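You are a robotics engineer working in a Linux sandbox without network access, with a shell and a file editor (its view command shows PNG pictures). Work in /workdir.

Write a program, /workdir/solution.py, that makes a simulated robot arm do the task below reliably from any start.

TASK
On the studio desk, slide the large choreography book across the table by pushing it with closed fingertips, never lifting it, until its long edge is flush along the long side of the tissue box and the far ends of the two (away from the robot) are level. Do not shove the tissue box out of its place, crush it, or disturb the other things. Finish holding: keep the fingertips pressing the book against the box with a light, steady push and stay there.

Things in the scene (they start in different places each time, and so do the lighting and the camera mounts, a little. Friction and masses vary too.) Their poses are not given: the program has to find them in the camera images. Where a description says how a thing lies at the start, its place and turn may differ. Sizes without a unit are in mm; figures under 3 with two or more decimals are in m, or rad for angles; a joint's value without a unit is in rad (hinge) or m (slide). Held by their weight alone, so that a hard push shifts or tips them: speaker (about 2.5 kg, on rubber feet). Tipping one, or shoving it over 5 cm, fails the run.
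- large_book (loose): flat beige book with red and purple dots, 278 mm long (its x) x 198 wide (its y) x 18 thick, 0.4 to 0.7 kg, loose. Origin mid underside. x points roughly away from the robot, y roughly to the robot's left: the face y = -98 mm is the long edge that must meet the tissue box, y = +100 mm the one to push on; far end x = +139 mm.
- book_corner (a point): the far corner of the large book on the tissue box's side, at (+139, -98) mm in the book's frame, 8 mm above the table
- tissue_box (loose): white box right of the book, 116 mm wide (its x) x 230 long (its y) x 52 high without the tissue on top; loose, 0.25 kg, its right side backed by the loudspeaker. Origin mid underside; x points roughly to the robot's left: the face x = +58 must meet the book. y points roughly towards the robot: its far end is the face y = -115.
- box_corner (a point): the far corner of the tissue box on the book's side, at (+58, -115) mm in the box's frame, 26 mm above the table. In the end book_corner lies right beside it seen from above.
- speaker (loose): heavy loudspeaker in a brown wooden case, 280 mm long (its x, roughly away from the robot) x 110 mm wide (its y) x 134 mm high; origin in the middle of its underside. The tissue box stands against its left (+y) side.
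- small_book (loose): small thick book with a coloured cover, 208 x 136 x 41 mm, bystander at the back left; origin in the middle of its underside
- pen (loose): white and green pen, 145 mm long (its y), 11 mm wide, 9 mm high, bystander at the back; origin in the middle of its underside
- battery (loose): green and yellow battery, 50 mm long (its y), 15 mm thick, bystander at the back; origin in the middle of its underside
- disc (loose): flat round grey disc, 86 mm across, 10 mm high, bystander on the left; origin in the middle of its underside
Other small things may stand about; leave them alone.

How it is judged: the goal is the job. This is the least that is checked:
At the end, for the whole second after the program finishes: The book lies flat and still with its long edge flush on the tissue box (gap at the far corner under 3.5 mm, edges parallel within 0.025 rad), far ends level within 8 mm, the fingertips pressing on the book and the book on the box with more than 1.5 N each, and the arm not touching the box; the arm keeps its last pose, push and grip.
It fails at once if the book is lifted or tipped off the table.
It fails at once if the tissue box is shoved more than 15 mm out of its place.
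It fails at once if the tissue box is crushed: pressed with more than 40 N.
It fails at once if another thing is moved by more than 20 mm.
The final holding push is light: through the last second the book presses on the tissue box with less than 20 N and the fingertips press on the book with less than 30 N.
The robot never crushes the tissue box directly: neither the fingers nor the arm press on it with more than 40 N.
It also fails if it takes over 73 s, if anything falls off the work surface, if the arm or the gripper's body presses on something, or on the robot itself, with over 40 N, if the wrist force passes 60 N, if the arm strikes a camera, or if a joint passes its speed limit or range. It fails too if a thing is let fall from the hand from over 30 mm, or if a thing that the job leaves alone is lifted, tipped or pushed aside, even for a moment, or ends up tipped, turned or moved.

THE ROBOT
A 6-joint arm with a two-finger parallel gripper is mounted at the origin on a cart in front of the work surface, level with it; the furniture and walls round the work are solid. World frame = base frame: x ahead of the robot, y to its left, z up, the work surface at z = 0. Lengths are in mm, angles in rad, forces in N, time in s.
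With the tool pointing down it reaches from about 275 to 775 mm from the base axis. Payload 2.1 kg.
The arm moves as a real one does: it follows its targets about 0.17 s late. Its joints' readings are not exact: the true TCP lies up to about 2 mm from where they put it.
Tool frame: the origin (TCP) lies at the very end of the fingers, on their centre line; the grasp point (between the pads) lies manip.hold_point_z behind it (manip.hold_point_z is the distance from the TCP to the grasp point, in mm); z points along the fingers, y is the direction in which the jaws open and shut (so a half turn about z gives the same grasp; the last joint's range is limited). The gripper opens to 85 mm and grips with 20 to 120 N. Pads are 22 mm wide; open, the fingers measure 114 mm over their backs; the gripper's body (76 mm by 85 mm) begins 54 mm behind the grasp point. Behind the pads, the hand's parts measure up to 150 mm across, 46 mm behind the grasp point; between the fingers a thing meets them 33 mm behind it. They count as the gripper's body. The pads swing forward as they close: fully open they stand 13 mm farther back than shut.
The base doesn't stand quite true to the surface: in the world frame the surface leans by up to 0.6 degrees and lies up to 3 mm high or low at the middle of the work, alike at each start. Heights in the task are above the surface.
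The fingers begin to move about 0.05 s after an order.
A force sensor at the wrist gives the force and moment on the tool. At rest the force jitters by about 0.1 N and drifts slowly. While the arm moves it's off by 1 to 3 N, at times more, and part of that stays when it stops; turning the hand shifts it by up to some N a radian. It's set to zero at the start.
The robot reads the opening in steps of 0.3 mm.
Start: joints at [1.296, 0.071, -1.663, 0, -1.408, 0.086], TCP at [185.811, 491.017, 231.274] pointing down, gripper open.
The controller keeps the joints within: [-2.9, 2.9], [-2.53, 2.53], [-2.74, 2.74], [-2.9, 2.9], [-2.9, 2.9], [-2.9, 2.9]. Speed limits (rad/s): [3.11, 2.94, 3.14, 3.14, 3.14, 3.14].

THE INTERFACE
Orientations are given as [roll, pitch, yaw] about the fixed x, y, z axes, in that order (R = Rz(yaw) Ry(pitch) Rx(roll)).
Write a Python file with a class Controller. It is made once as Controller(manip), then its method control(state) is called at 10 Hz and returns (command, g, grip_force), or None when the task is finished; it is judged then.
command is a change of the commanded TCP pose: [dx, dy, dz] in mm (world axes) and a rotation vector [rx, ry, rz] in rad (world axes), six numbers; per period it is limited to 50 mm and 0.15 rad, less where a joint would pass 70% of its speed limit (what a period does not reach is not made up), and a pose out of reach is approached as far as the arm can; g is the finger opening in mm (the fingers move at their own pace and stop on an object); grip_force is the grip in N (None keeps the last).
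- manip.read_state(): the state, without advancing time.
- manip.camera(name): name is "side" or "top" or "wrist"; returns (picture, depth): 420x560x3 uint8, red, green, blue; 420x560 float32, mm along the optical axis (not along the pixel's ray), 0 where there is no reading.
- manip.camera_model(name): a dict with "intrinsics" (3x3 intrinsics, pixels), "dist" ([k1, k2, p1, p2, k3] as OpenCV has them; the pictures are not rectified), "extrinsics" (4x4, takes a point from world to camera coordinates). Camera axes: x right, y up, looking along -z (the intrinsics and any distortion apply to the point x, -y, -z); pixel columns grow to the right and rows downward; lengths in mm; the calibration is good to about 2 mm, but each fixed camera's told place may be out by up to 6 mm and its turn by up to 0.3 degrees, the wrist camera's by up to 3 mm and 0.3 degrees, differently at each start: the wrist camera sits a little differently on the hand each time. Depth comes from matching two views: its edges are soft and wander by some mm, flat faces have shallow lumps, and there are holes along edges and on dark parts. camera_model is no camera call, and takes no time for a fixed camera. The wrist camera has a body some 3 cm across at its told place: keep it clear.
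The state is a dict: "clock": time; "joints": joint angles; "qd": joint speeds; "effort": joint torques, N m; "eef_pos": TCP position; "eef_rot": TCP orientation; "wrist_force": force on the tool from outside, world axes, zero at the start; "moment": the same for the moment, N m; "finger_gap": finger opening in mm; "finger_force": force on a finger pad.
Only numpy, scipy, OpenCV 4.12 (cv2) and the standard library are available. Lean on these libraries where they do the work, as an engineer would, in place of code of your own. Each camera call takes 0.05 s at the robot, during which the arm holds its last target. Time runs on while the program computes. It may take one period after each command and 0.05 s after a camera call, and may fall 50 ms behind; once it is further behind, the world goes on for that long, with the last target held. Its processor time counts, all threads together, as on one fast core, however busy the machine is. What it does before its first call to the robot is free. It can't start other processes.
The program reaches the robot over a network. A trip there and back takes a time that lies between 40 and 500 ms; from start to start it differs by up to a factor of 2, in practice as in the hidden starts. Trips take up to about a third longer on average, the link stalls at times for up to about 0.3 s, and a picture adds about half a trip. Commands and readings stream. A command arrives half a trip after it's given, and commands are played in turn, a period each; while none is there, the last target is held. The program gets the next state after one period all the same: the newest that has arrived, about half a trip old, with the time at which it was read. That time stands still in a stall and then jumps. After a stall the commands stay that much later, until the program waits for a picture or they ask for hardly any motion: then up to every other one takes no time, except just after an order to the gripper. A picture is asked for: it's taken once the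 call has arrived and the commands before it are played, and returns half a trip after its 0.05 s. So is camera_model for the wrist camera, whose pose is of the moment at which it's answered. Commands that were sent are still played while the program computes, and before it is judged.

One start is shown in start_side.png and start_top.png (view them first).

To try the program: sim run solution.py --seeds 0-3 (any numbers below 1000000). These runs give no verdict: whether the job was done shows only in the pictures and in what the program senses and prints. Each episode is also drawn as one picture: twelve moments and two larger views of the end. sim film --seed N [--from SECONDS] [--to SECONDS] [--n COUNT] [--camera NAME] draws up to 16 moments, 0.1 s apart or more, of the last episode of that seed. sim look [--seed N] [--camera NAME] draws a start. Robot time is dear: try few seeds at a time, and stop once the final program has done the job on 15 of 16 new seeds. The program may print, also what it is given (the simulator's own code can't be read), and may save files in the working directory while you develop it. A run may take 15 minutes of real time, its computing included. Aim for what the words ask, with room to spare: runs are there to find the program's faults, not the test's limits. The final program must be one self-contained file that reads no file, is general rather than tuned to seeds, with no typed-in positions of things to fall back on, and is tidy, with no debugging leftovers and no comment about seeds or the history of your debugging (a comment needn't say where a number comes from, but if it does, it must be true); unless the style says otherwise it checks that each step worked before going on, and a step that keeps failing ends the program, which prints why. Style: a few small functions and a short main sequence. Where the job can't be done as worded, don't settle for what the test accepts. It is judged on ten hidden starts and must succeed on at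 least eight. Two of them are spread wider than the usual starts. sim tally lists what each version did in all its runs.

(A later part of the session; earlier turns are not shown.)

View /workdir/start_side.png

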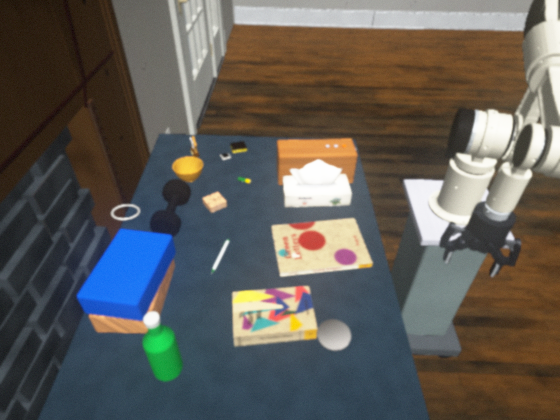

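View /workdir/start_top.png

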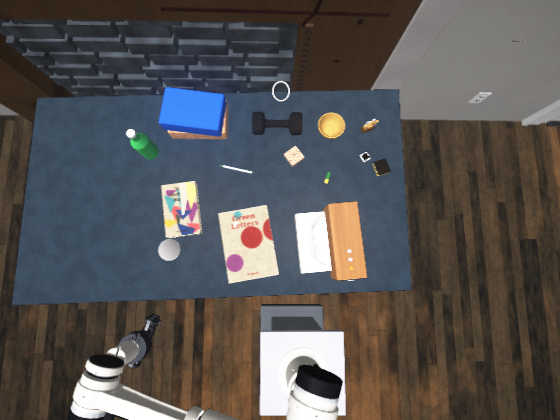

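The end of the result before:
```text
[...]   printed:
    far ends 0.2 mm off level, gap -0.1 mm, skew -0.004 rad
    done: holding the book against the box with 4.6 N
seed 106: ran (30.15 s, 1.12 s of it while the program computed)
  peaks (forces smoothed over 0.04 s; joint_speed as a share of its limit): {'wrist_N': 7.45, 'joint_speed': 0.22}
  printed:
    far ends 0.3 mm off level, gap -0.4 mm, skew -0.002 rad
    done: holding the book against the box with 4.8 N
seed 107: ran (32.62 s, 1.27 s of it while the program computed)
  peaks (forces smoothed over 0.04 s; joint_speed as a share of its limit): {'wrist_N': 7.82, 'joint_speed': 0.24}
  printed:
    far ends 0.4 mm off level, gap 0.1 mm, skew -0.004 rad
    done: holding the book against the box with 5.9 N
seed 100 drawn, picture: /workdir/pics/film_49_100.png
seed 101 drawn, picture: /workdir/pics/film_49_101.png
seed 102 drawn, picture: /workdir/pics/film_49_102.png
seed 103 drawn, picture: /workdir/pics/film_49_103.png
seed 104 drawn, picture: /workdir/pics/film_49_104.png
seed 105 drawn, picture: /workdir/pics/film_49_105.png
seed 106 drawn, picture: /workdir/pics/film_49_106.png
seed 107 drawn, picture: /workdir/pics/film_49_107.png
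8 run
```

```bash
cd /workdir; sim run solution.py --seeds 108-115 | grep -v drawn
mkdir -p chk; for s in $(seq 100 115); do f=$(sim film --seed $s --from 0 --to 73 --n 2 --camera top | awk '{print $2}'); cp $f chk/$s.png; done
python3 -c "
import cv2;print(cv2.imread('chk/100.png').shape)"
```

View /workdir/pics/film_49_105.png

```text
seed 108: ran (32.37 s, 1.27 s of it while the program computed)
  peaks (forces smoothed over 0.04 s; joint_speed as a share of its limit): {'wrist_N': 7.68, 'joint_speed': 0.24}
  printed:
    far ends 0.3 mm off level, gap 0.0 mm, skew -0.005 rad
    done: holding the book against the box with 5.7 N
seed 109: ran (32.09 s, 1.12 s of it while the program computed)
  peaks (forces smoothed over 0.04 s; joint_speed as a share of its limit): {'wrist_N': 7.49, 'joint_speed': 0.21}
  printed:
    far ends -1.1 mm off level, gap -0.2 mm, skew -0.005 rad
    done: holding the book against the box with 4.9 N
seed 110: ran (32.33 s, 1.29 s of it while the program computed)
  peaks (forces smoothed over 0.04 s; joint_speed as a share of its limit): {'wrist_N': 7.58, 'joint_speed': 0.23}
  printed:
    far ends -0.5 mm off level, gap 0.7 mm, skew -0.001 rad
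    done: holding the book against the box with 4.7 N
seed 111: ran (31.94 s, 1.14 s of it while the program computed)
  peaks (forces smoothed over 0.04 s; joint_speed as a share of its limit): {'wrist_N': 7.32, 'joint_speed': 0.26}
  printed:
    far ends 0.6 mm off level, gap -0.4 mm, skew -0.004 rad
    done: holding the book against the box with 5.6 N
seed 112: ran (35.19 s, 1.22 s of it while the program computed)
  peaks (forces smoothed over 0.04 s; joint_speed as a share of its limit): {'wrist_N': 7.31, 'joint_speed': 0.24}
  printed:
    far ends -0.3 mm off level, gap 0.0 mm, skew -0.002 rad
    done: holding the book against the box with 4.8 N
seed 113: ran (33.92 s, 1.2 s of it while the program computed)
  peaks (forces smoothed over 0.04 s; joint_speed as a share of its limit): {'wrist_N': 6.8, 'joint_speed': 0.25}
  printed:
    far ends 1.2 mm off level, gap 0.3 mm, skew -0.004 rad
    done: holding the book against the box with 4.3 N
seed 114: ran (32.47 s, 1.17 s of it while the program computed)
  peaks (forces smoothed over 0.04 s; joint_speed as a share of its limit): {'wrist_N': 8.62, 'joint_speed': 0.25}
  printed:
    far ends 0.9 mm off level, gap 0.1 mm, skew -0.003 rad
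    done: holding the book against the box with 5.2 N
seed 115: ran (41.28 s, 1.27 s of it while the program computed)
  peaks (forces smoothed over 0.04 s; joint_speed as a share of its limit): {'wrist_N': 8.21, 'joint_speed': 0.42}
  printed:
    far ends 2.2 mm off level, gap 0.2 mm, skew -0.007 rad
    done: holding the book against the box with 4.9 N
8 run
(450, 1200, 3)
```

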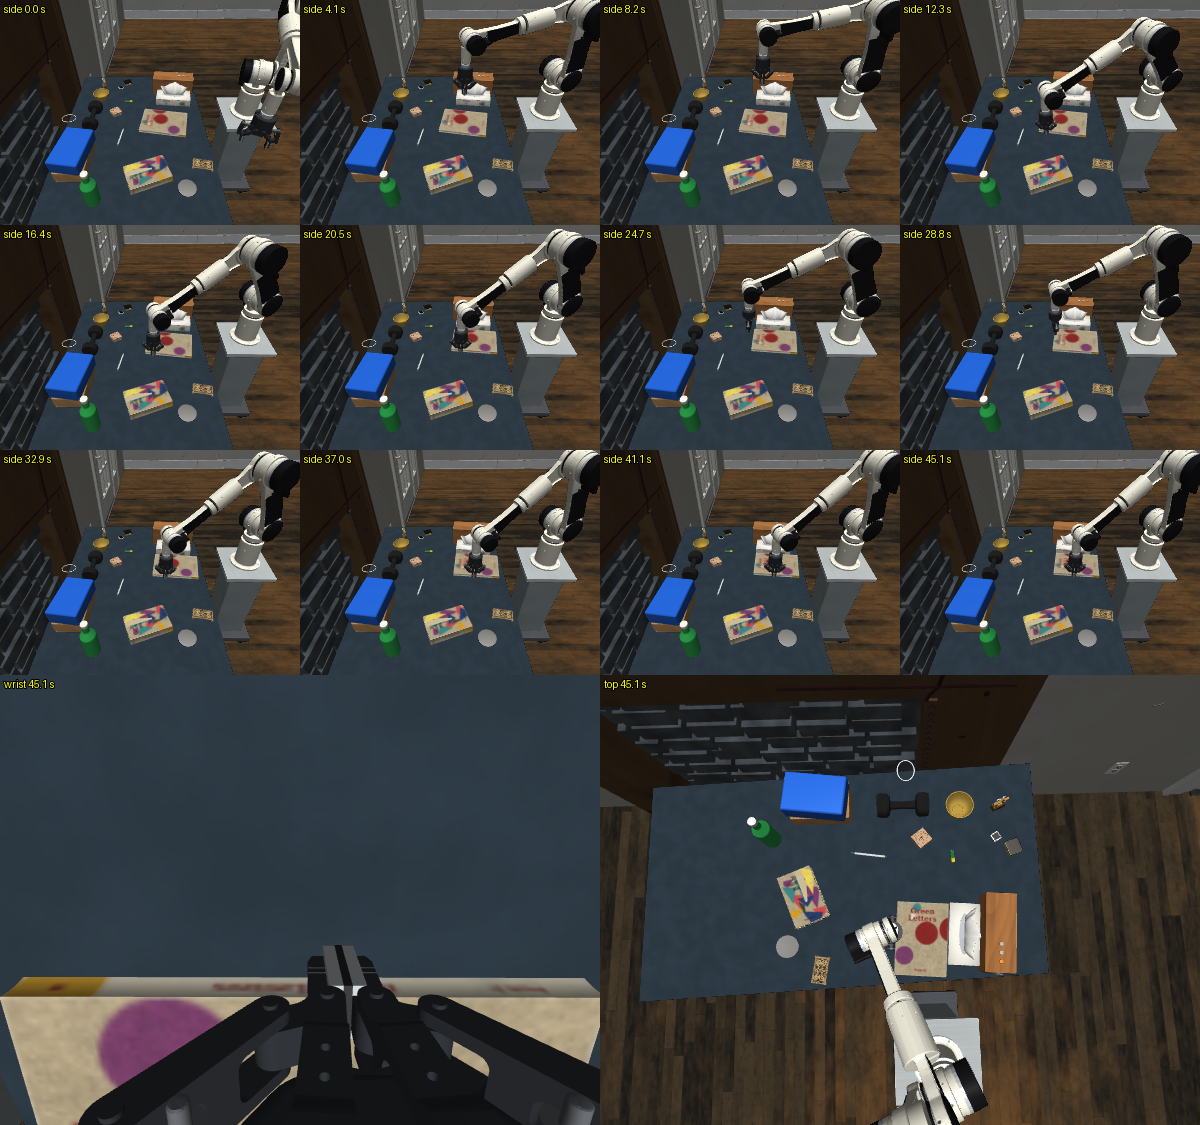

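```bash
cd /workdir; python3 - <<'E'
import cv2,numpy as np
t=[]
for s in range(100,116):
    im=cv2.imread(f'chk/{s}.png'); a,b=im[:,:600],im[:,600:]
    o=b.copy(); d=cv2.absdiff(a,b).max(2)>25; o[d]=(0.4*o[d]+[150,0,150]).astype(np.uint8)
    o=cv2.resize(o[90:320,140:460],None,fx=1.4,fy=1.4,interpolation=0); cv2.putText(o,str(s),(5,20),0,.6,(255,255,255),2); t.append(o)
cv2.imwrite('a.png',np.vstack([np.hstack(t[i:i+4]) for i in range(0,16,4)]))
E
sim tally; cat solution.py
```

View /workdir/a.png

```text
version 1, probe.py: 4 runs, on seeds 0-3; peak wrist force 0 N, highest fall 0 mm, largest shift of a thing to be left alone 0 mm
version 2, probe2.py: 16 runs, on seeds 4-19; peak wrist force 0 N, highest fall 0 mm, largest shift of a thing to be left alone 0 mm
version 3, exp1.py: 2 runs, on seeds 0-1; peak wrist force 14 N, highest fall 0 mm, largest shift of a thing to be left alone 37 mm
version 4, dbg.py: 4 runs, on seeds 0-3; peak wrist force 12 N, highest fall 0 mm, largest shift of a thing to be left alone 6 mm
version 5, dbg.py: 1 runs, on seeds 2; peak wrist force 12 N, highest fall 0 mm, largest shift of a thing to be left alone 6 mm
version 6, dbg.py: 4 runs, on seeds 2,4,7,19; peak wrist force 16 N, highest fall 0 mm, largest shift of a thing to be left alone 1 mm
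version 7, dbg.py: 4 runs, on seeds 4,15,17,19; peak wrist force 8 N, highest fall 0 mm, largest shift of a thing to be left alone 2 mm
version 8, dbg.py: 4 runs, on seeds 5,17-19; peak wrist force 7 N, highest fall 0 mm, largest shift of a thing to be left alone 1 mm
version 9, dbg.py: 2 runs, on seeds 13,19; peak wrist force 11 N, highest fall 0 mm, largest shift of a thing to be left alone 1 mm
version 10, solution.py as it stands: 16 runs, on seeds 100-115; peak wrist force 9 N, highest fall 0 mm, largest shift of a thing to be left alone 1 mm
"""Push the large book flush against the tissue box, far ends level, and keep it pressed there.

The top camera finds both things and the wrist camera measures them from close by.
The book is then moved in short strokes, each planned from a new top picture, and the
last millimetres are closed by feel. Lengths are in mm, angles in rad, forces in N.
"""
from collections import namedtuple

import cv2
import numpy as np
from scipy.ndimage import map_coordinates
from scipy.optimize import least_squares

# Things are blocks (length, width, height). A pose is (x, y, yaw) of the middle, with
# the length pointing away from the robot. A side is named by its outward normal.
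BOOK = np.array([278.0, 198.0, 18.0])
BOX = np.array([230.0, 116.0, 52.0])
FAR, NEAR, LEFT, RIGHT = (1, 0), (-1, 0), (0, 1), (0, -1)

PERIOD = 0.1
TRAVEL_SPEED, NEAR_SPEED, PUSH_SPEED, TURN_SPEED = 180.0, 60.0, 25.0, 0.8
REACH = (285.0, 760.0)
SURVEY_HEIGHT, HOVER_HEIGHT, PUSH_HEIGHT = 230.0, 70.0, 7.0
SURVEY_INSET = 90.0  # of the TCP from an edge, so that the wrist camera is just inside it
GRIP = 40.0
FINGER_HALF = np.array([11.0, 24.0])  # the closed fingers, along the tool's x and y
LANDING_GAP, SLIDING_GAP = 8.0, 4.0   # between fingertips and book when not pushing

FRICTION_RADIUS = 110.0  # the book's resistance to turning, as torque per sliding force
MAX_SLANT = 0.8          # of a push against the side's normal, so that the pads stick
MAX_STROKE = 40.0
STAGE_GAP, STAGE_BAND = 8.0, 3.0  # the strokes leave the book this far from the box
FEEL_GAP = 5.0           # nearer to the box than this, the book is moved by feel
LEVEL_AIM, LEVEL_LIMIT, SKEW_LIMIT = 3.5, 5.0, 0.02
HOLD_FORCE, HOLD_BAND = 5.0, 1.0  # of the book on the box; little more can slide the speaker
MAX_DRAG = 6.0           # the most that sliding the book alone is taken to need
STIFFNESS = 6.0          # N/mm, on the high side so that the force rises without overshoot
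LAST_RETRY, LAST_STROKE, LAST_STEP = 50.0, 60.0, 69.0  # clock times, s

Stroke = namedtuple("Stroke", "side spot end")  # side and point pushed on, book pose after


class Failure(Exception):
    """A step did not work; the text says why."""


def turn(angle):
    c, s = np.cos(angle), np.sin(angle)
    return np.array([[c, -s], [s, c]])


def to_world(pose, points):
    return points @ turn(pose[2]).T + pose[:2]


def to_local(pose, points):
    return (points - pose[:2]) @ turn(pose[2])


# ---------------------------------------------------------------- seeing

class View:
    """One picture, its geometry (moved by shift) and each pixel's height above the desk."""

    def __init__(self, manip, name, shift=(0, 0)):
        self.rgb, depth = manip.camera(name)
        model = manip.camera_model(name)
        self.matrix, self.dist = model["intrinsics"], model["dist"]
        self.axes = np.diag([1.0, -1.0, -1.0]) @ model["extrinsics"][:3, :3]
        self.eye = np.linalg.inv(model["extrinsics"])[:3, 3] + np.r_[shift, 0]
        rows, cols = np.indices(depth.shape, dtype=np.float32)
        rays = cv2.undistortPoints(np.dstack([cols, rows]).reshape(-1, 1, 2), self.matrix, self.dist)
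        rays = np.dstack([rays.reshape(*depth.shape, 2), np.ones(depth.shape)])
        self.points = self.eye + (rays * depth[..., None]) @ self.axes
        self.points[depth == 0] = np.nan
        self.desk = fit_desk(self.points)
        self.height = self.points[..., 2] - self.points[..., :2] @ self.desk[:2] - self.desk[2]

    def sample(self, image, xy, z):
        """Values of an image at world places; NaN outside the picture."""
        points = (np.c_[xy.reshape(-1, 2), np.full(xy.size // 2, z)] - self.eye) @ self.axes.T
        pixels = cv2.projectPoints(points, np.zeros(3), np.zeros(3), self.matrix, self.dist)[0]
        values = map_coordinates(image.astype(np.float32), pixels[:, 0, ::-1].T, order=1, cval=np.nan)
        return values.reshape(xy.shape[:-1])


def fit_desk(points):
    """The desk as z = a x + b y + c: the lowest broad level near z = 0 around the robot."""
    points = points[::3, ::3].reshape(-1, 3)
    points = points[(np.abs(points[:, 2]) < 40) & (np.hypot(points[:, 0], points[:, 1]) < 900)]
    if len(points) < 500:
        raise Failure("the desk is not in view")
    terms = np.c_[points[:, :2], np.ones(len(points))]
    plane = np.array([0, 0, np.percentile(points[:, 2], 15)])
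    for band in (10, 8, 6, 5, 5):
        close = np.abs(points[:, 2] - terms @ plane) < band
        plane = np.linalg.lstsq(terms[close], points[close, 2], rcond=None)[0]
    return plane


def search(view, mask, size, name):
    """Rough pose of the rectangle that the mask fills best without spilling over."""
    grid = np.moveaxis(np.mgrid[150:900:5.0, -600:600:5.0], 0, -1)
    offsets = np.moveaxis(np.mgrid[-200:201:5.0, -200:201:5.0], 0, -1)
    plan = np.nan_to_num(view.sample(mask, grid, size[2]))
    best, pose = 0.5, None
    for yaw in np.arange(-0.75, 0.76, 0.05):
        outside = (np.abs(offsets @ turn(yaw)) - size[:2] / 2).max(-1)
        score = cv2.filter2D(plan, -1, (2.0 * (outside < 0) - (outside < 15)) / (outside < 0).sum())
        cell = np.unravel_index(score.argmax(), score.shape)
        if score[cell] > best:
            best, pose = score[cell], np.r_[grid[cell], yaw]
    if pose is None:
        raise Failure(f"the {name} was not found")
    return pose


def edge_points(view, pose, size, side, span):
    """Where the bright block meets the dark desk, within span of one expected side."""
    along = np.array([-side[1], side[0]])
    middle = side * size[:2] / 2
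    half_length = abs(along @ size[:2]) / 2 - 10
    starts = middle + np.linspace(-half_length, half_length, 40)[:, None] * along
    offsets = np.arange(-span, span + 0.1, 0.5)
    places = to_world(pose, starts[:, None] + offsets[:, None] * side)
    # A side that faces the camera ends at its lower edge, any other at its upper edge.
    z = 0.0 if (to_local(pose, view.eye[:2]) - middle) @ side > 0 else size[2]
    taller = cv2.dilate(np.uint8(view.height > size[2] + 30), np.ones((5, 5)))
    found = []
    for start, light, hidden in zip(starts, view.sample(view.rgb.max(2), places, z),
                                    view.sample(taller, places, z)):
        bright, dark = light[:3].mean(), light[-3:].mean()
        level = (bright + dark) / 2
        if hidden.max() == 0 and bright > 1.4 * dark and light[-1] < level:
            i = np.flatnonzero(light >= level)[-1]
            found.append(start + side * np.interp(level, light[[i + 1, i]], offsets[[i + 1, i]]))
    return to_world(pose, np.reshape(found, (-1, 2)))


def fit_block(view, guess, size, sides, name):
    """Fit a block's outline to the picture. What hidden sides leave open stays as guessed."""
    def misfit(pose):
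        return (to_local(pose, points) * normals).sum(1) - np.abs(normals) @ size[:2] / 2

    pose = guess
    for span in (25, 12, 9):
        edges = [edge_points(view, pose, size, np.array(side), span) for side in sides]
        points, normals = np.vstack(edges), np.repeat(sides, [len(edge) for edge in edges], axis=0)
        pose = least_squares(lambda p: np.r_[misfit(p), (p - guess) * [0.3, 0.3, 10]], pose,
                             loss="soft_l1", x_scale=[1, 1, 0.01]).x
    if (np.abs(misfit(pose)) < 3).sum() < 30:
        raise Failure(f"too little of the {name}'s outline is to be seen")
    return pose


def fit_book(view, guess):
    return fit_block(view, guess, BOOK, [FAR, NEAR, LEFT, RIGHT], "book")


def fit_box(view, guess):
    return fit_block(view, guess, BOX, [FAR, NEAR, LEFT], "tissue box")


def find_things(view):
    """Poses of the book and the tissue box, told from the rest by size, height and colour."""
    _, saturation, value = cv2.split(cv2.cvtColor(view.rgb, cv2.COLOR_RGB2HSV))
    bright = value > 1.4 * np.median(value[np.abs(view.height) < 5])
    low = bright & (view.height > 8) & (view.height < 30)
    white = bright & (saturation < 45) & (view.height > 35) & (view.height < 125)
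    return (fit_book(view, search(view, low, BOOK, "book")),
            fit_box(view, search(view, white, BOX, "tissue box")))


def find_clutter(view, book):
    """Places round the book where something stands on the desk."""
    outside = (np.abs(to_local(book, view.points[..., :2])) - BOOK[:2] / 2).max(-1)
    raised = np.uint8((view.height > 5) & (view.height < 150) & (outside > 7))
    return view.points[cv2.morphologyEx(raised, cv2.MORPH_OPEN, np.ones((4, 4))) > 0][::4, :2]


class Scene:
    """What is known of the desk and the things on it, in the hand's coordinates."""

    def __init__(self, book, box, book_view, box_view):
        # The cameras are tied together on the book: the top camera's places are shifted to
        # agree with the wrist camera's, and the wrist camera's yaws with the top camera's.
        close_book = fit_book(book_view, book)
        offset = close_book - book
        self.shift = offset[:2]
        self.book = np.r_[close_book[:2], book[2]]
        self.box = fit_box(box_view, box + offset) - [0, 0, offset[2]]
        self.desk = book_view.desk
        self.clutter = find_clutter(book_view, close_book)
        # From the TCP to a side that it pushes on; measured anew after each stroke.
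        self.standoff = dict.fromkeys((FAR, NEAR, LEFT), FINGER_HALF[0] + 1)
        self.drag = MAX_DRAG / 2  # force that slides the book, until it is measured

    def errors(self):
        """How far the book's far end is beyond the box's, its mean gap, and its skew."""
        x, y = to_local(self.box, self.book[:2])
        return x + (BOOK[0] - BOX[0]) / 2, y - (BOOK[1] + BOX[1]) / 2, self.book[2] - self.box[2]

    def hand(self, book, side, spot, gap=0.0, height=PUSH_HEIGHT):
        """Hand pose with the fingertips square to a side of the book, a gap away from a spot."""
        xy = to_world(book, spot + np.multiply(side, self.standoff[side] + gap))
        return np.r_[xy, self.desk @ np.r_[xy, 1] + height, book[2] + side[1] * np.pi / 2]

    def is_free(self, start, end):
        """Whether the lowered fingertips can go straight from one hand pose to another."""
        return all(REACH[0] < np.hypot(*hand[:2]) < REACH[1] and not
                   (np.abs(to_local(hand[[0, 1, 3]], self.clutter)) < FINGER_HALF + 4).all(1).any()
                   for hand in np.linspace(start, end, 8))


# ---------------------------------------------------------------- planning

def stroke_for(scene, side, shift, spin):
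    """The stroke on a side that shifts (in the box's axes) and spins the book, if there is one.

    A sliding book goes the way it is pushed and turns by the push's lever arm over
    FRICTION_RADIUS squared per mm, which fixes the line of the push and so the spot.
    """
    end = scene.book + np.r_[turn(scene.box[2]) @ shift, spin]
    length = np.linalg.norm(shift)
    heading = turn(scene.box[2] - scene.book[2] - spin / 2) @ shift / length
    if -heading @ side < np.cos(MAX_SLANT):
        return None
    lever = FRICTION_RADIUS ** 2 * spin / length
    spot = np.linalg.solve([[heading[1], -heading[0]], side], [lever, np.abs(side) @ BOOK[:2] / 2])
    on_side = np.all(np.abs(spot) <= BOOK[:2] / 2 - np.where(side, -1, 18))
    free = scene.is_free(scene.hand(scene.book, side, spot, LANDING_GAP), scene.hand(end, side, spot))
    return Stroke(side, spot, end) if on_side and free else None


def side_stroke(scene, steering):
    """Towards lying parallel just off the box; a long way is taken in parts.

    Steering 1 heads straight for level far ends, more gets there early, 0 goes straight across.
    """
    ahead, gap, skew = scene.errors()
    shift = -np.array([steering * ahead, gap - STAGE_GAP])
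    length = np.linalg.norm(shift)
    share = 1.0 if length < MAX_STROKE / 3 else min(0.7, MAX_STROKE / length)
    return stroke_for(scene, LEFT, share * shift, -share * skew)


def end_stroke(scene):
    """Level the far ends by pushing on an end of the book."""
    ahead, gap, skew = scene.errors()
    shift = -np.array([ahead, np.clip(0.3 * abs(ahead), 0, max(gap - 15, 0) / 3)])
    return stroke_for(scene, FAR if ahead > 0 else NEAR, shift, -skew * min(1, abs(ahead) / 50))


def plan_stroke(scene):
    """Push on the long side; on an end only if the book cannot be steered level from there."""
    ahead, gap, _ = scene.errors()
    levelling = end_stroke(scene) if abs(ahead) > LEVEL_AIM else None
    if gap > STAGE_GAP + STAGE_BAND:
        for steering in np.arange(1.2, -0.4, -0.05):
            if levelling and (1 - steering) * abs(ahead) > 2 + gap / 10:
                break
            if stroke := side_stroke(scene, steering):
                return stroke
        if not levelling:
            raise Failure("there is no free place within reach to push the book from")
    return levelling


# ---------------------------------------------------------------- moving

class Arm:
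    """Turns hand poses (x, y, z, yaw; pointing down) into commands, one per period."""

    def __init__(self, manip):
        self.manip = manip
        state = manip.read_state()
        self.target = np.r_[state["eef_pos"], state["eef_rot"][2]]

    def clock(self):
        return self.manip.read_state()["clock"]

    def move(self, goal, speed):
        """Go straight to a pose, starting and stopping smoothly, at a mean speed."""
        way = goal - self.target
        seconds = max(np.linalg.norm(way[:3]) / speed, abs(way[3]) / TURN_SPEED)
        phases = np.linspace(0, np.pi, int(np.ceil(seconds / PERIOD)) + 2)
        self.target = goal
        for share in np.diff(-np.cos(phases) / 2):
            yield share * np.r_[way[:3], 0, 0, way[3]]

    def rest(self):
        """Let the arm catch up with its target."""
        yield from [np.zeros(6)] * 5

    def look(self, name, shift=(0, 0)):
        yield from self.rest()
        view = View(self.manip, name, shift)
        self.check_arrival()
        return view

    def feel(self):
        """The horizontal force on the hand once it has come to rest."""
        yield from self.rest()
        self.manip.camera_model("wrist")  # is answered only after all commands are played
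        self.check_arrival()
        return self.manip.read_state()["wrist_force"][:2]

    def check_arrival(self):
        miss = np.linalg.norm(self.manip.read_state()["eef_pos"] - self.target[:3])
        if miss > 10:
            raise Failure(f"the hand stopped {miss:.0f} mm from its target")


def rise(arm, scene):
    """Lift the hand to where it clears the things on the desk."""
    z = scene.desk @ np.r_[arm.target[:2], 1] + HOVER_HEIGHT
    if arm.target[2] < z - 1:
        yield from arm.move(np.r_[arm.target[:2], z, arm.target[3]], TRAVEL_SPEED / 2)


def approach(arm, scene, side, spot):
    """Bring the fingertips just outside a spot: along the side if they are there, else from above."""
    ready = scene.hand(scene.book, side, spot, SLIDING_GAP)
    if abs(arm.target[2] - ready[2]) < 5 and side == LEFT and scene.is_free(arm.target, ready):
        yield from arm.move(ready, NEAR_SPEED)
        return
    yield from rise(arm, scene)
    above = scene.hand(scene.book, side, spot, LANDING_GAP, HOVER_HEIGHT)
    yield from arm.move(np.r_[above[:2], arm.target[2], above[3]], TRAVEL_SPEED)
    yield from arm.move(above, TRAVEL_SPEED)
    yield from arm.move(scene.hand(scene.book, side, spot, LANDING_GAP), NEAR_SPEED)
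    yield from arm.move(ready, PUSH_SPEED)


def back_off(arm, scene, side):
    way = turn(scene.book[2]) @ side * (SLIDING_GAP + 2)
    yield from arm.move(arm.target + np.r_[way, 0, 0], PUSH_SPEED)


# ---------------------------------------------------------------- the job

def survey(arm):
    """Find the things from above, then look at each with the wrist camera over its left edge."""
    book, box = find_things(View(arm.manip, "top"))
    views = []
    for pose, size in ((book, BOOK), (box, BOX)):
        xy = to_world(pose, np.array([0, size[1] / 2 - SURVEY_INSET]))
        yield from arm.move(np.r_[xy, SURVEY_HEIGHT, pose[2] + np.pi / 2], TRAVEL_SPEED)
        views.append((yield from arm.look("wrist")))
    return Scene(book, box, *views)


def push(arm, scene, stroke):
    """Make one stroke, the hand turning with the book, and see where the book went."""
    side, spot, end = stroke
    yield from approach(arm, scene, side, spot)
    yield from arm.move(scene.hand(scene.book, side, spot), PUSH_SPEED)
    yield from arm.move(scene.hand(end, side, spot), PUSH_SPEED)
    tip = arm.target[:2]
    yield from back_off(arm, scene, side)
    if side != LEFT:  # from an end the arm hides the book
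        yield from rise(arm, scene)
        yield from arm.move(scene.hand(end, LEFT, LEFT * BOOK[:2] / 2, 0, HOVER_HEIGHT), TRAVEL_SPEED)
    scene.book = fit_book((yield from arm.look("top", scene.shift)), end)
    standoff = to_local(scene.book, tip) @ side - spot @ side
    if abs(standoff - FINGER_HALF[0]) > 9:
        raise Failure("the book did not follow the fingertips")
    scene.standoff[side] = standoff


def bring_alongside(arm, scene):
    """Push until the book lies level with the box and almost on it."""
    while stroke := plan_stroke(scene):
        if arm.clock() > LAST_STROKE:
            raise Failure("out of time before the book was alongside the box")
        yield from push(arm, scene, stroke)


def press(arm, scene):
    """Close the last gap in small steps until the push exceeds the book's drag by HOLD_FORCE.

    The steps also give way to any force along the edge, so the book cannot jam on a corner.
    """
    spot = np.array([(BOOK[0] - BOX[0]) / 4, BOOK[1] / 2])  # between the middles of book and box
    outward = turn(scene.box[2]) @ LEFT
    gap = scene.errors()[1]
    flush = scene.hand(scene.book, LEFT, spot, -gap)[:2]
    yield from approach(arm, scene, LEFT, spot)
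    unloaded = yield from arm.feel()
    yield from arm.move(scene.hand(scene.book, LEFT, spot, min(FEEL_GAP - gap, 2)), PUSH_SPEED)
    force = (yield from arm.feel()) - unloaded
    if gap > FEEL_GAP + 1:
        scene.drag = np.clip(force @ outward, 0, MAX_DRAG)
    for _ in range(25):
        excess = force - (scene.drag + HOLD_FORCE) * outward
        if np.linalg.norm(excess) < HOLD_BAND:
            return force @ outward - scene.drag
        if (flush - arm.target[:2]) @ outward > 6:
            raise Failure("the tissue box gives way instead of taking the push")
        if arm.clock() > LAST_STEP:
            break
        yield from arm.move(arm.target + np.r_[excess / STIFFNESS, 0, 0], PUSH_SPEED)
        force = (yield from arm.feel()) - unloaded
    raise Failure("the holding force does not settle")


def is_aligned(arm, scene):
    """Look at book and box again while holding."""
    view = yield from arm.look("top", scene.shift)
    scene.book = fit_book(view, scene.book)
    scene.box[:2] = fit_block(view, scene.box, BOX, [FAR, NEAR], "tissue box")[:2]
    ahead, gap, skew = scene.errors()
    print(f"far ends {ahead:.1f} mm off level, gap {gap:.1f} mm, skew {skew:.3f} rad")
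    return abs(ahead) < LEVEL_LIMIT and abs(skew) < SKEW_LIMIT and abs(gap) < FEEL_GAP


def do_job(manip):
    arm = Arm(manip)
    scene = yield from survey(arm)
    for last_try in (False, True):
        yield from bring_alongside(arm, scene)
        force = yield from press(arm, scene)
        if (yield from is_aligned(arm, scene)):
            print(f"done: holding the book against the box with {force:.1f} N")
            return
        if last_try or arm.clock() > LAST_RETRY:
            raise Failure("the book is pressed on the box but could not be aligned with it")
        yield from back_off(arm, scene, LEFT)


class Controller:
    def __init__(self, manip):
        self.job = do_job(manip)

    def control(self, state):
        try:
            return next(self.job), 0.0, GRIP
        except StopIteration:
            return None
        except Failure as failure:
            print(f"stopped: {failure}")
            return None
```

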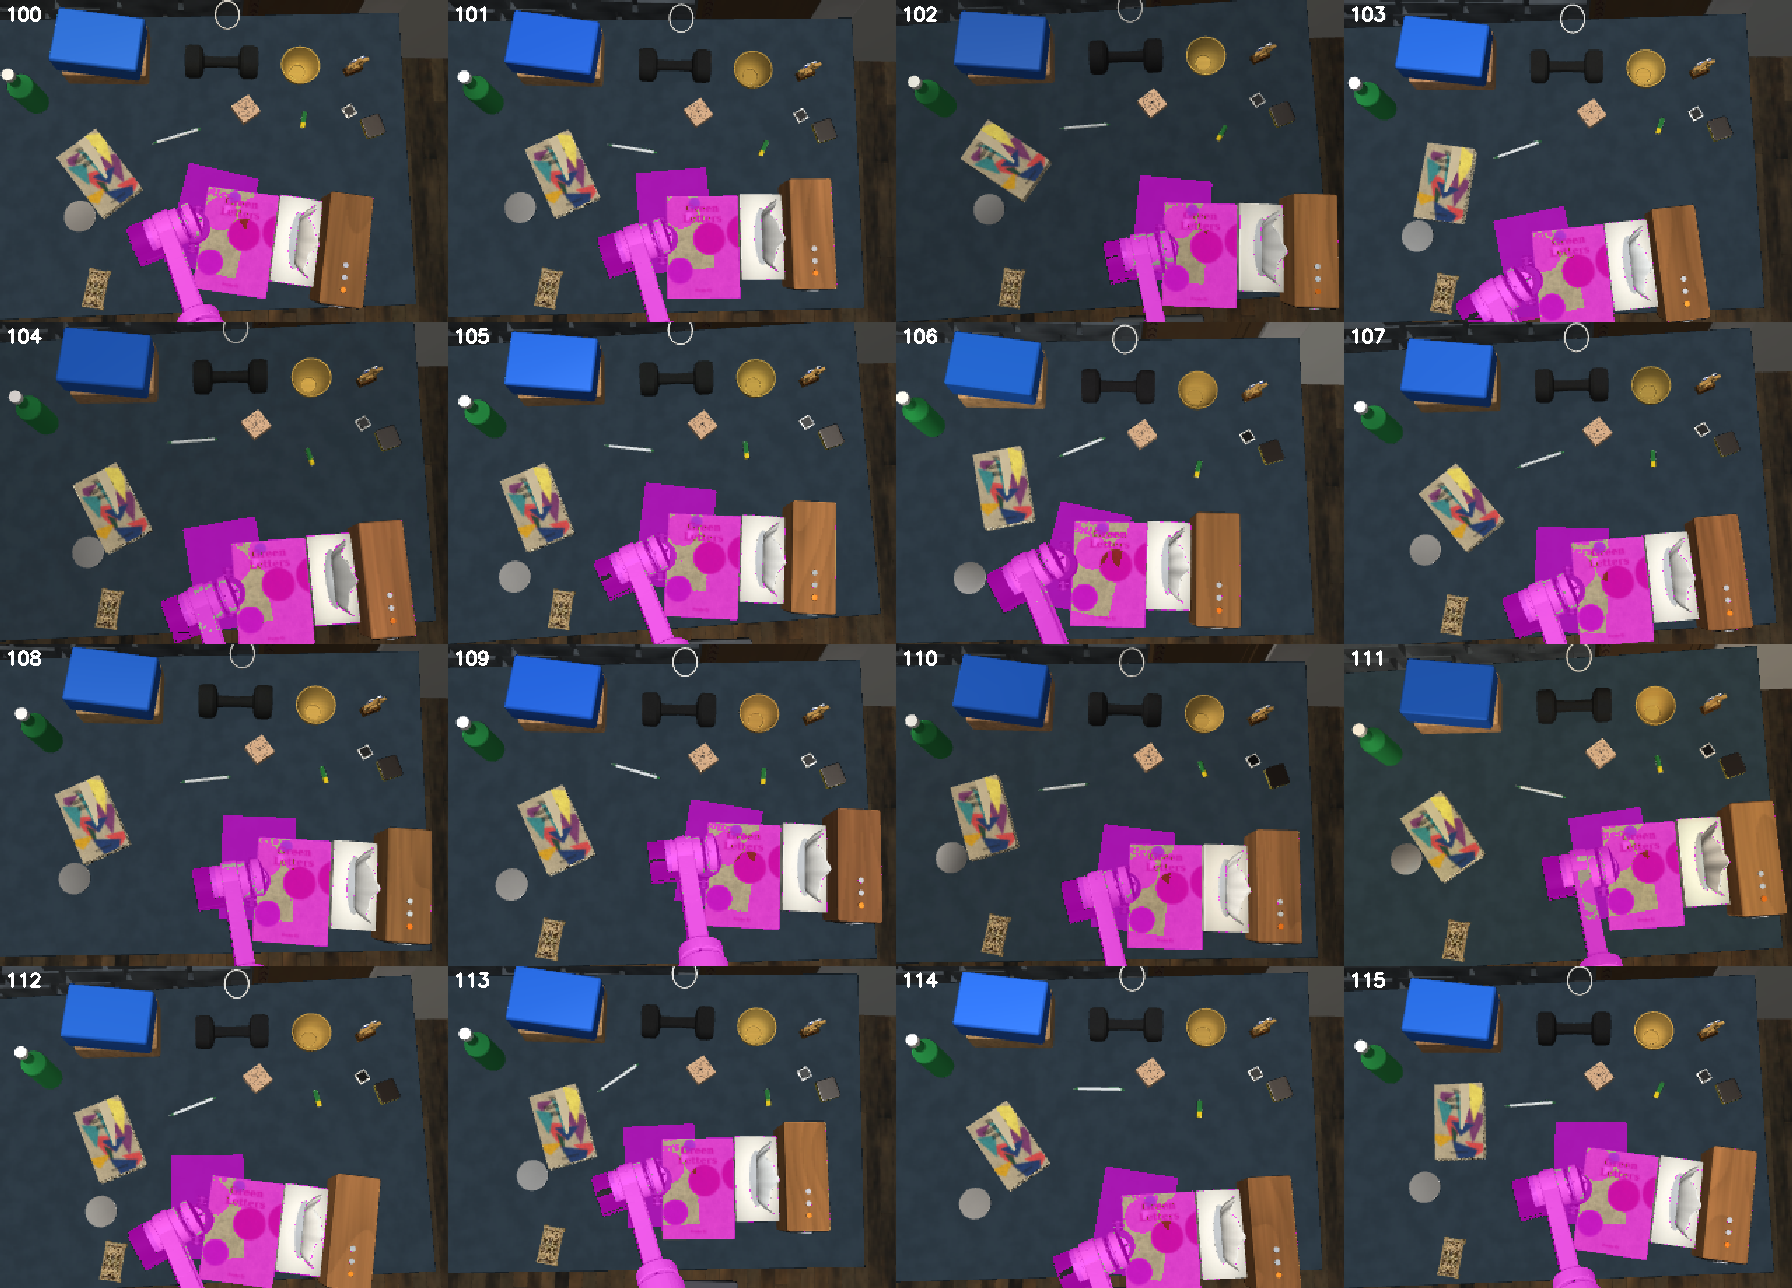

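View /workdir/pics/film_22_0.png

```bash
cd /workdir; python3 - <<'E'
import pickle,glob,cv2,numpy as np
a=pickle.load(open(sorted(glob.glob('data/e_*.pkl'))[-1],'rb'))
t=[d['top'][0][...,::-1] for d in a if 'top' in d]
cv2.imwrite('a.png',np.vstack([np.hstack([cv2.resize(t[i][110:320,150:430],None,fx=2,fy=2) for i in r]) for r in ((0,5,6),(7,8,-1))]))
E
```

View /workdir/a.png

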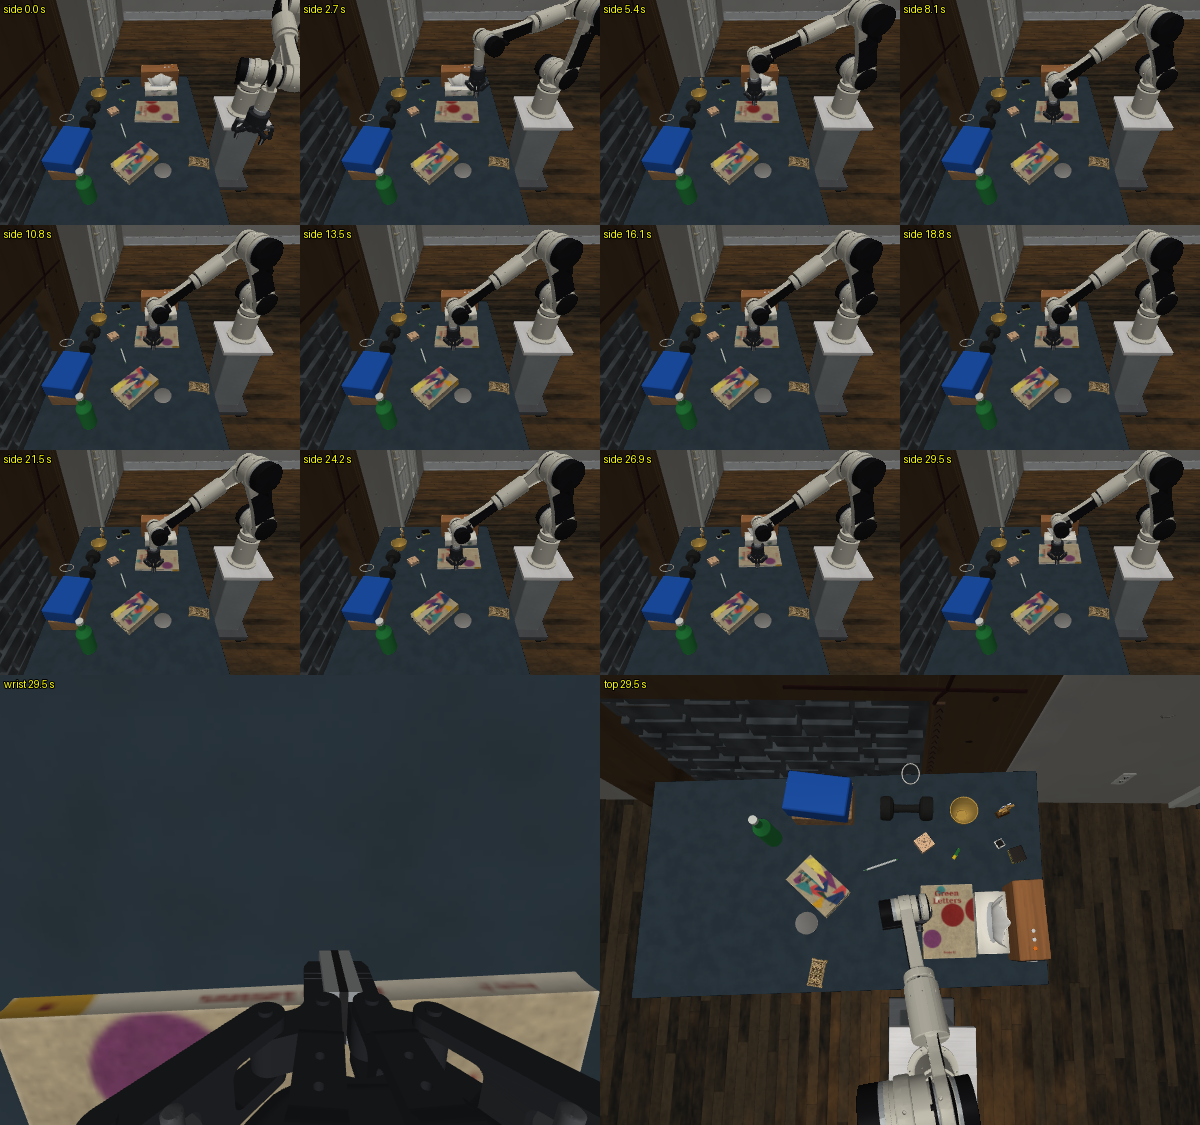

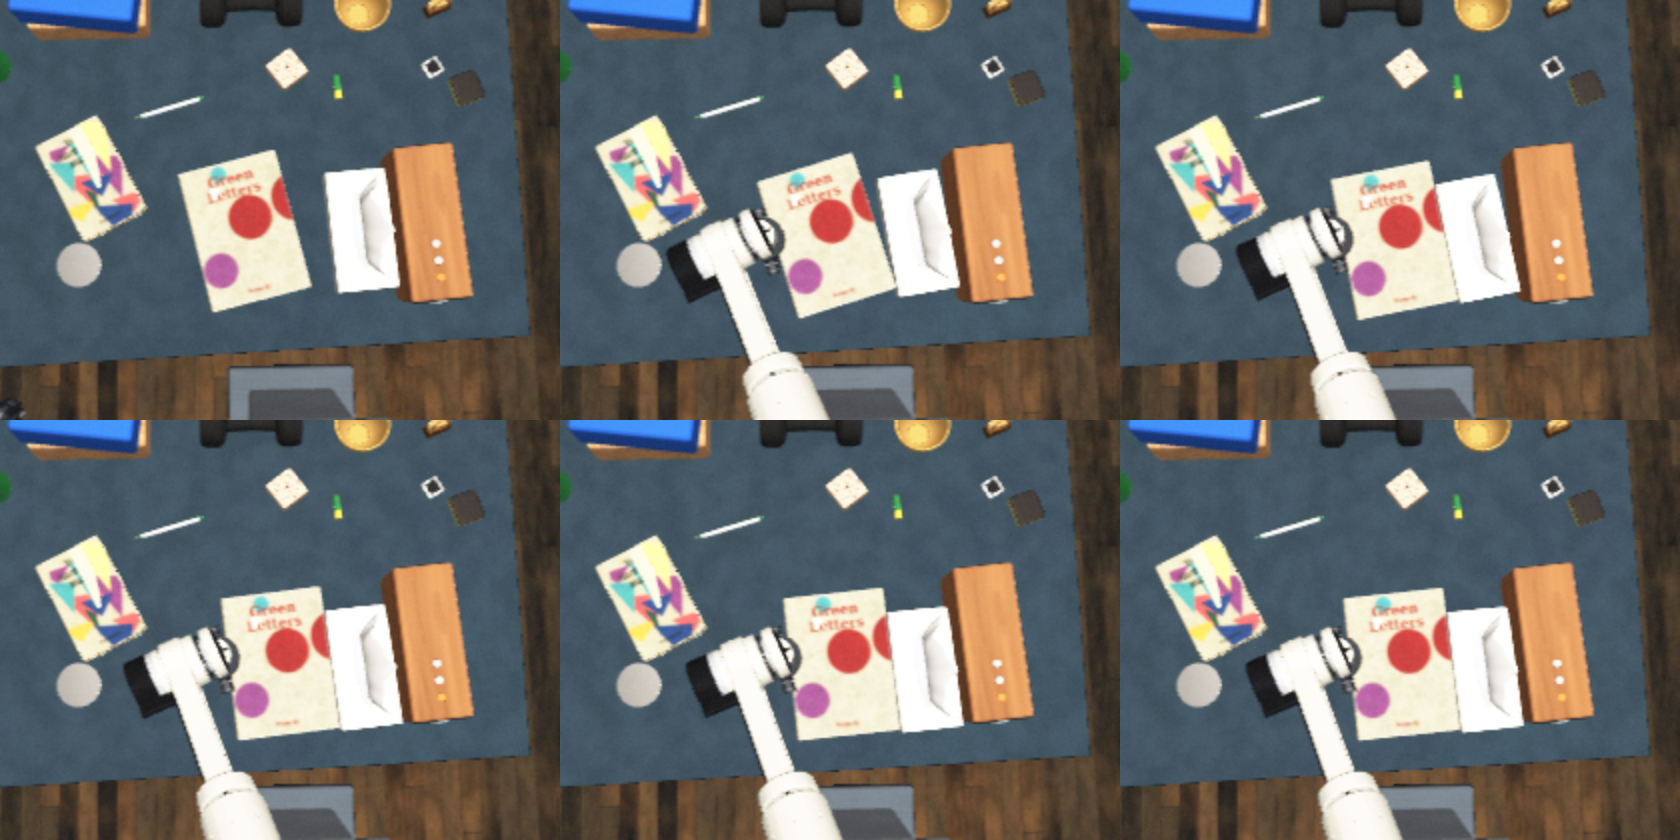

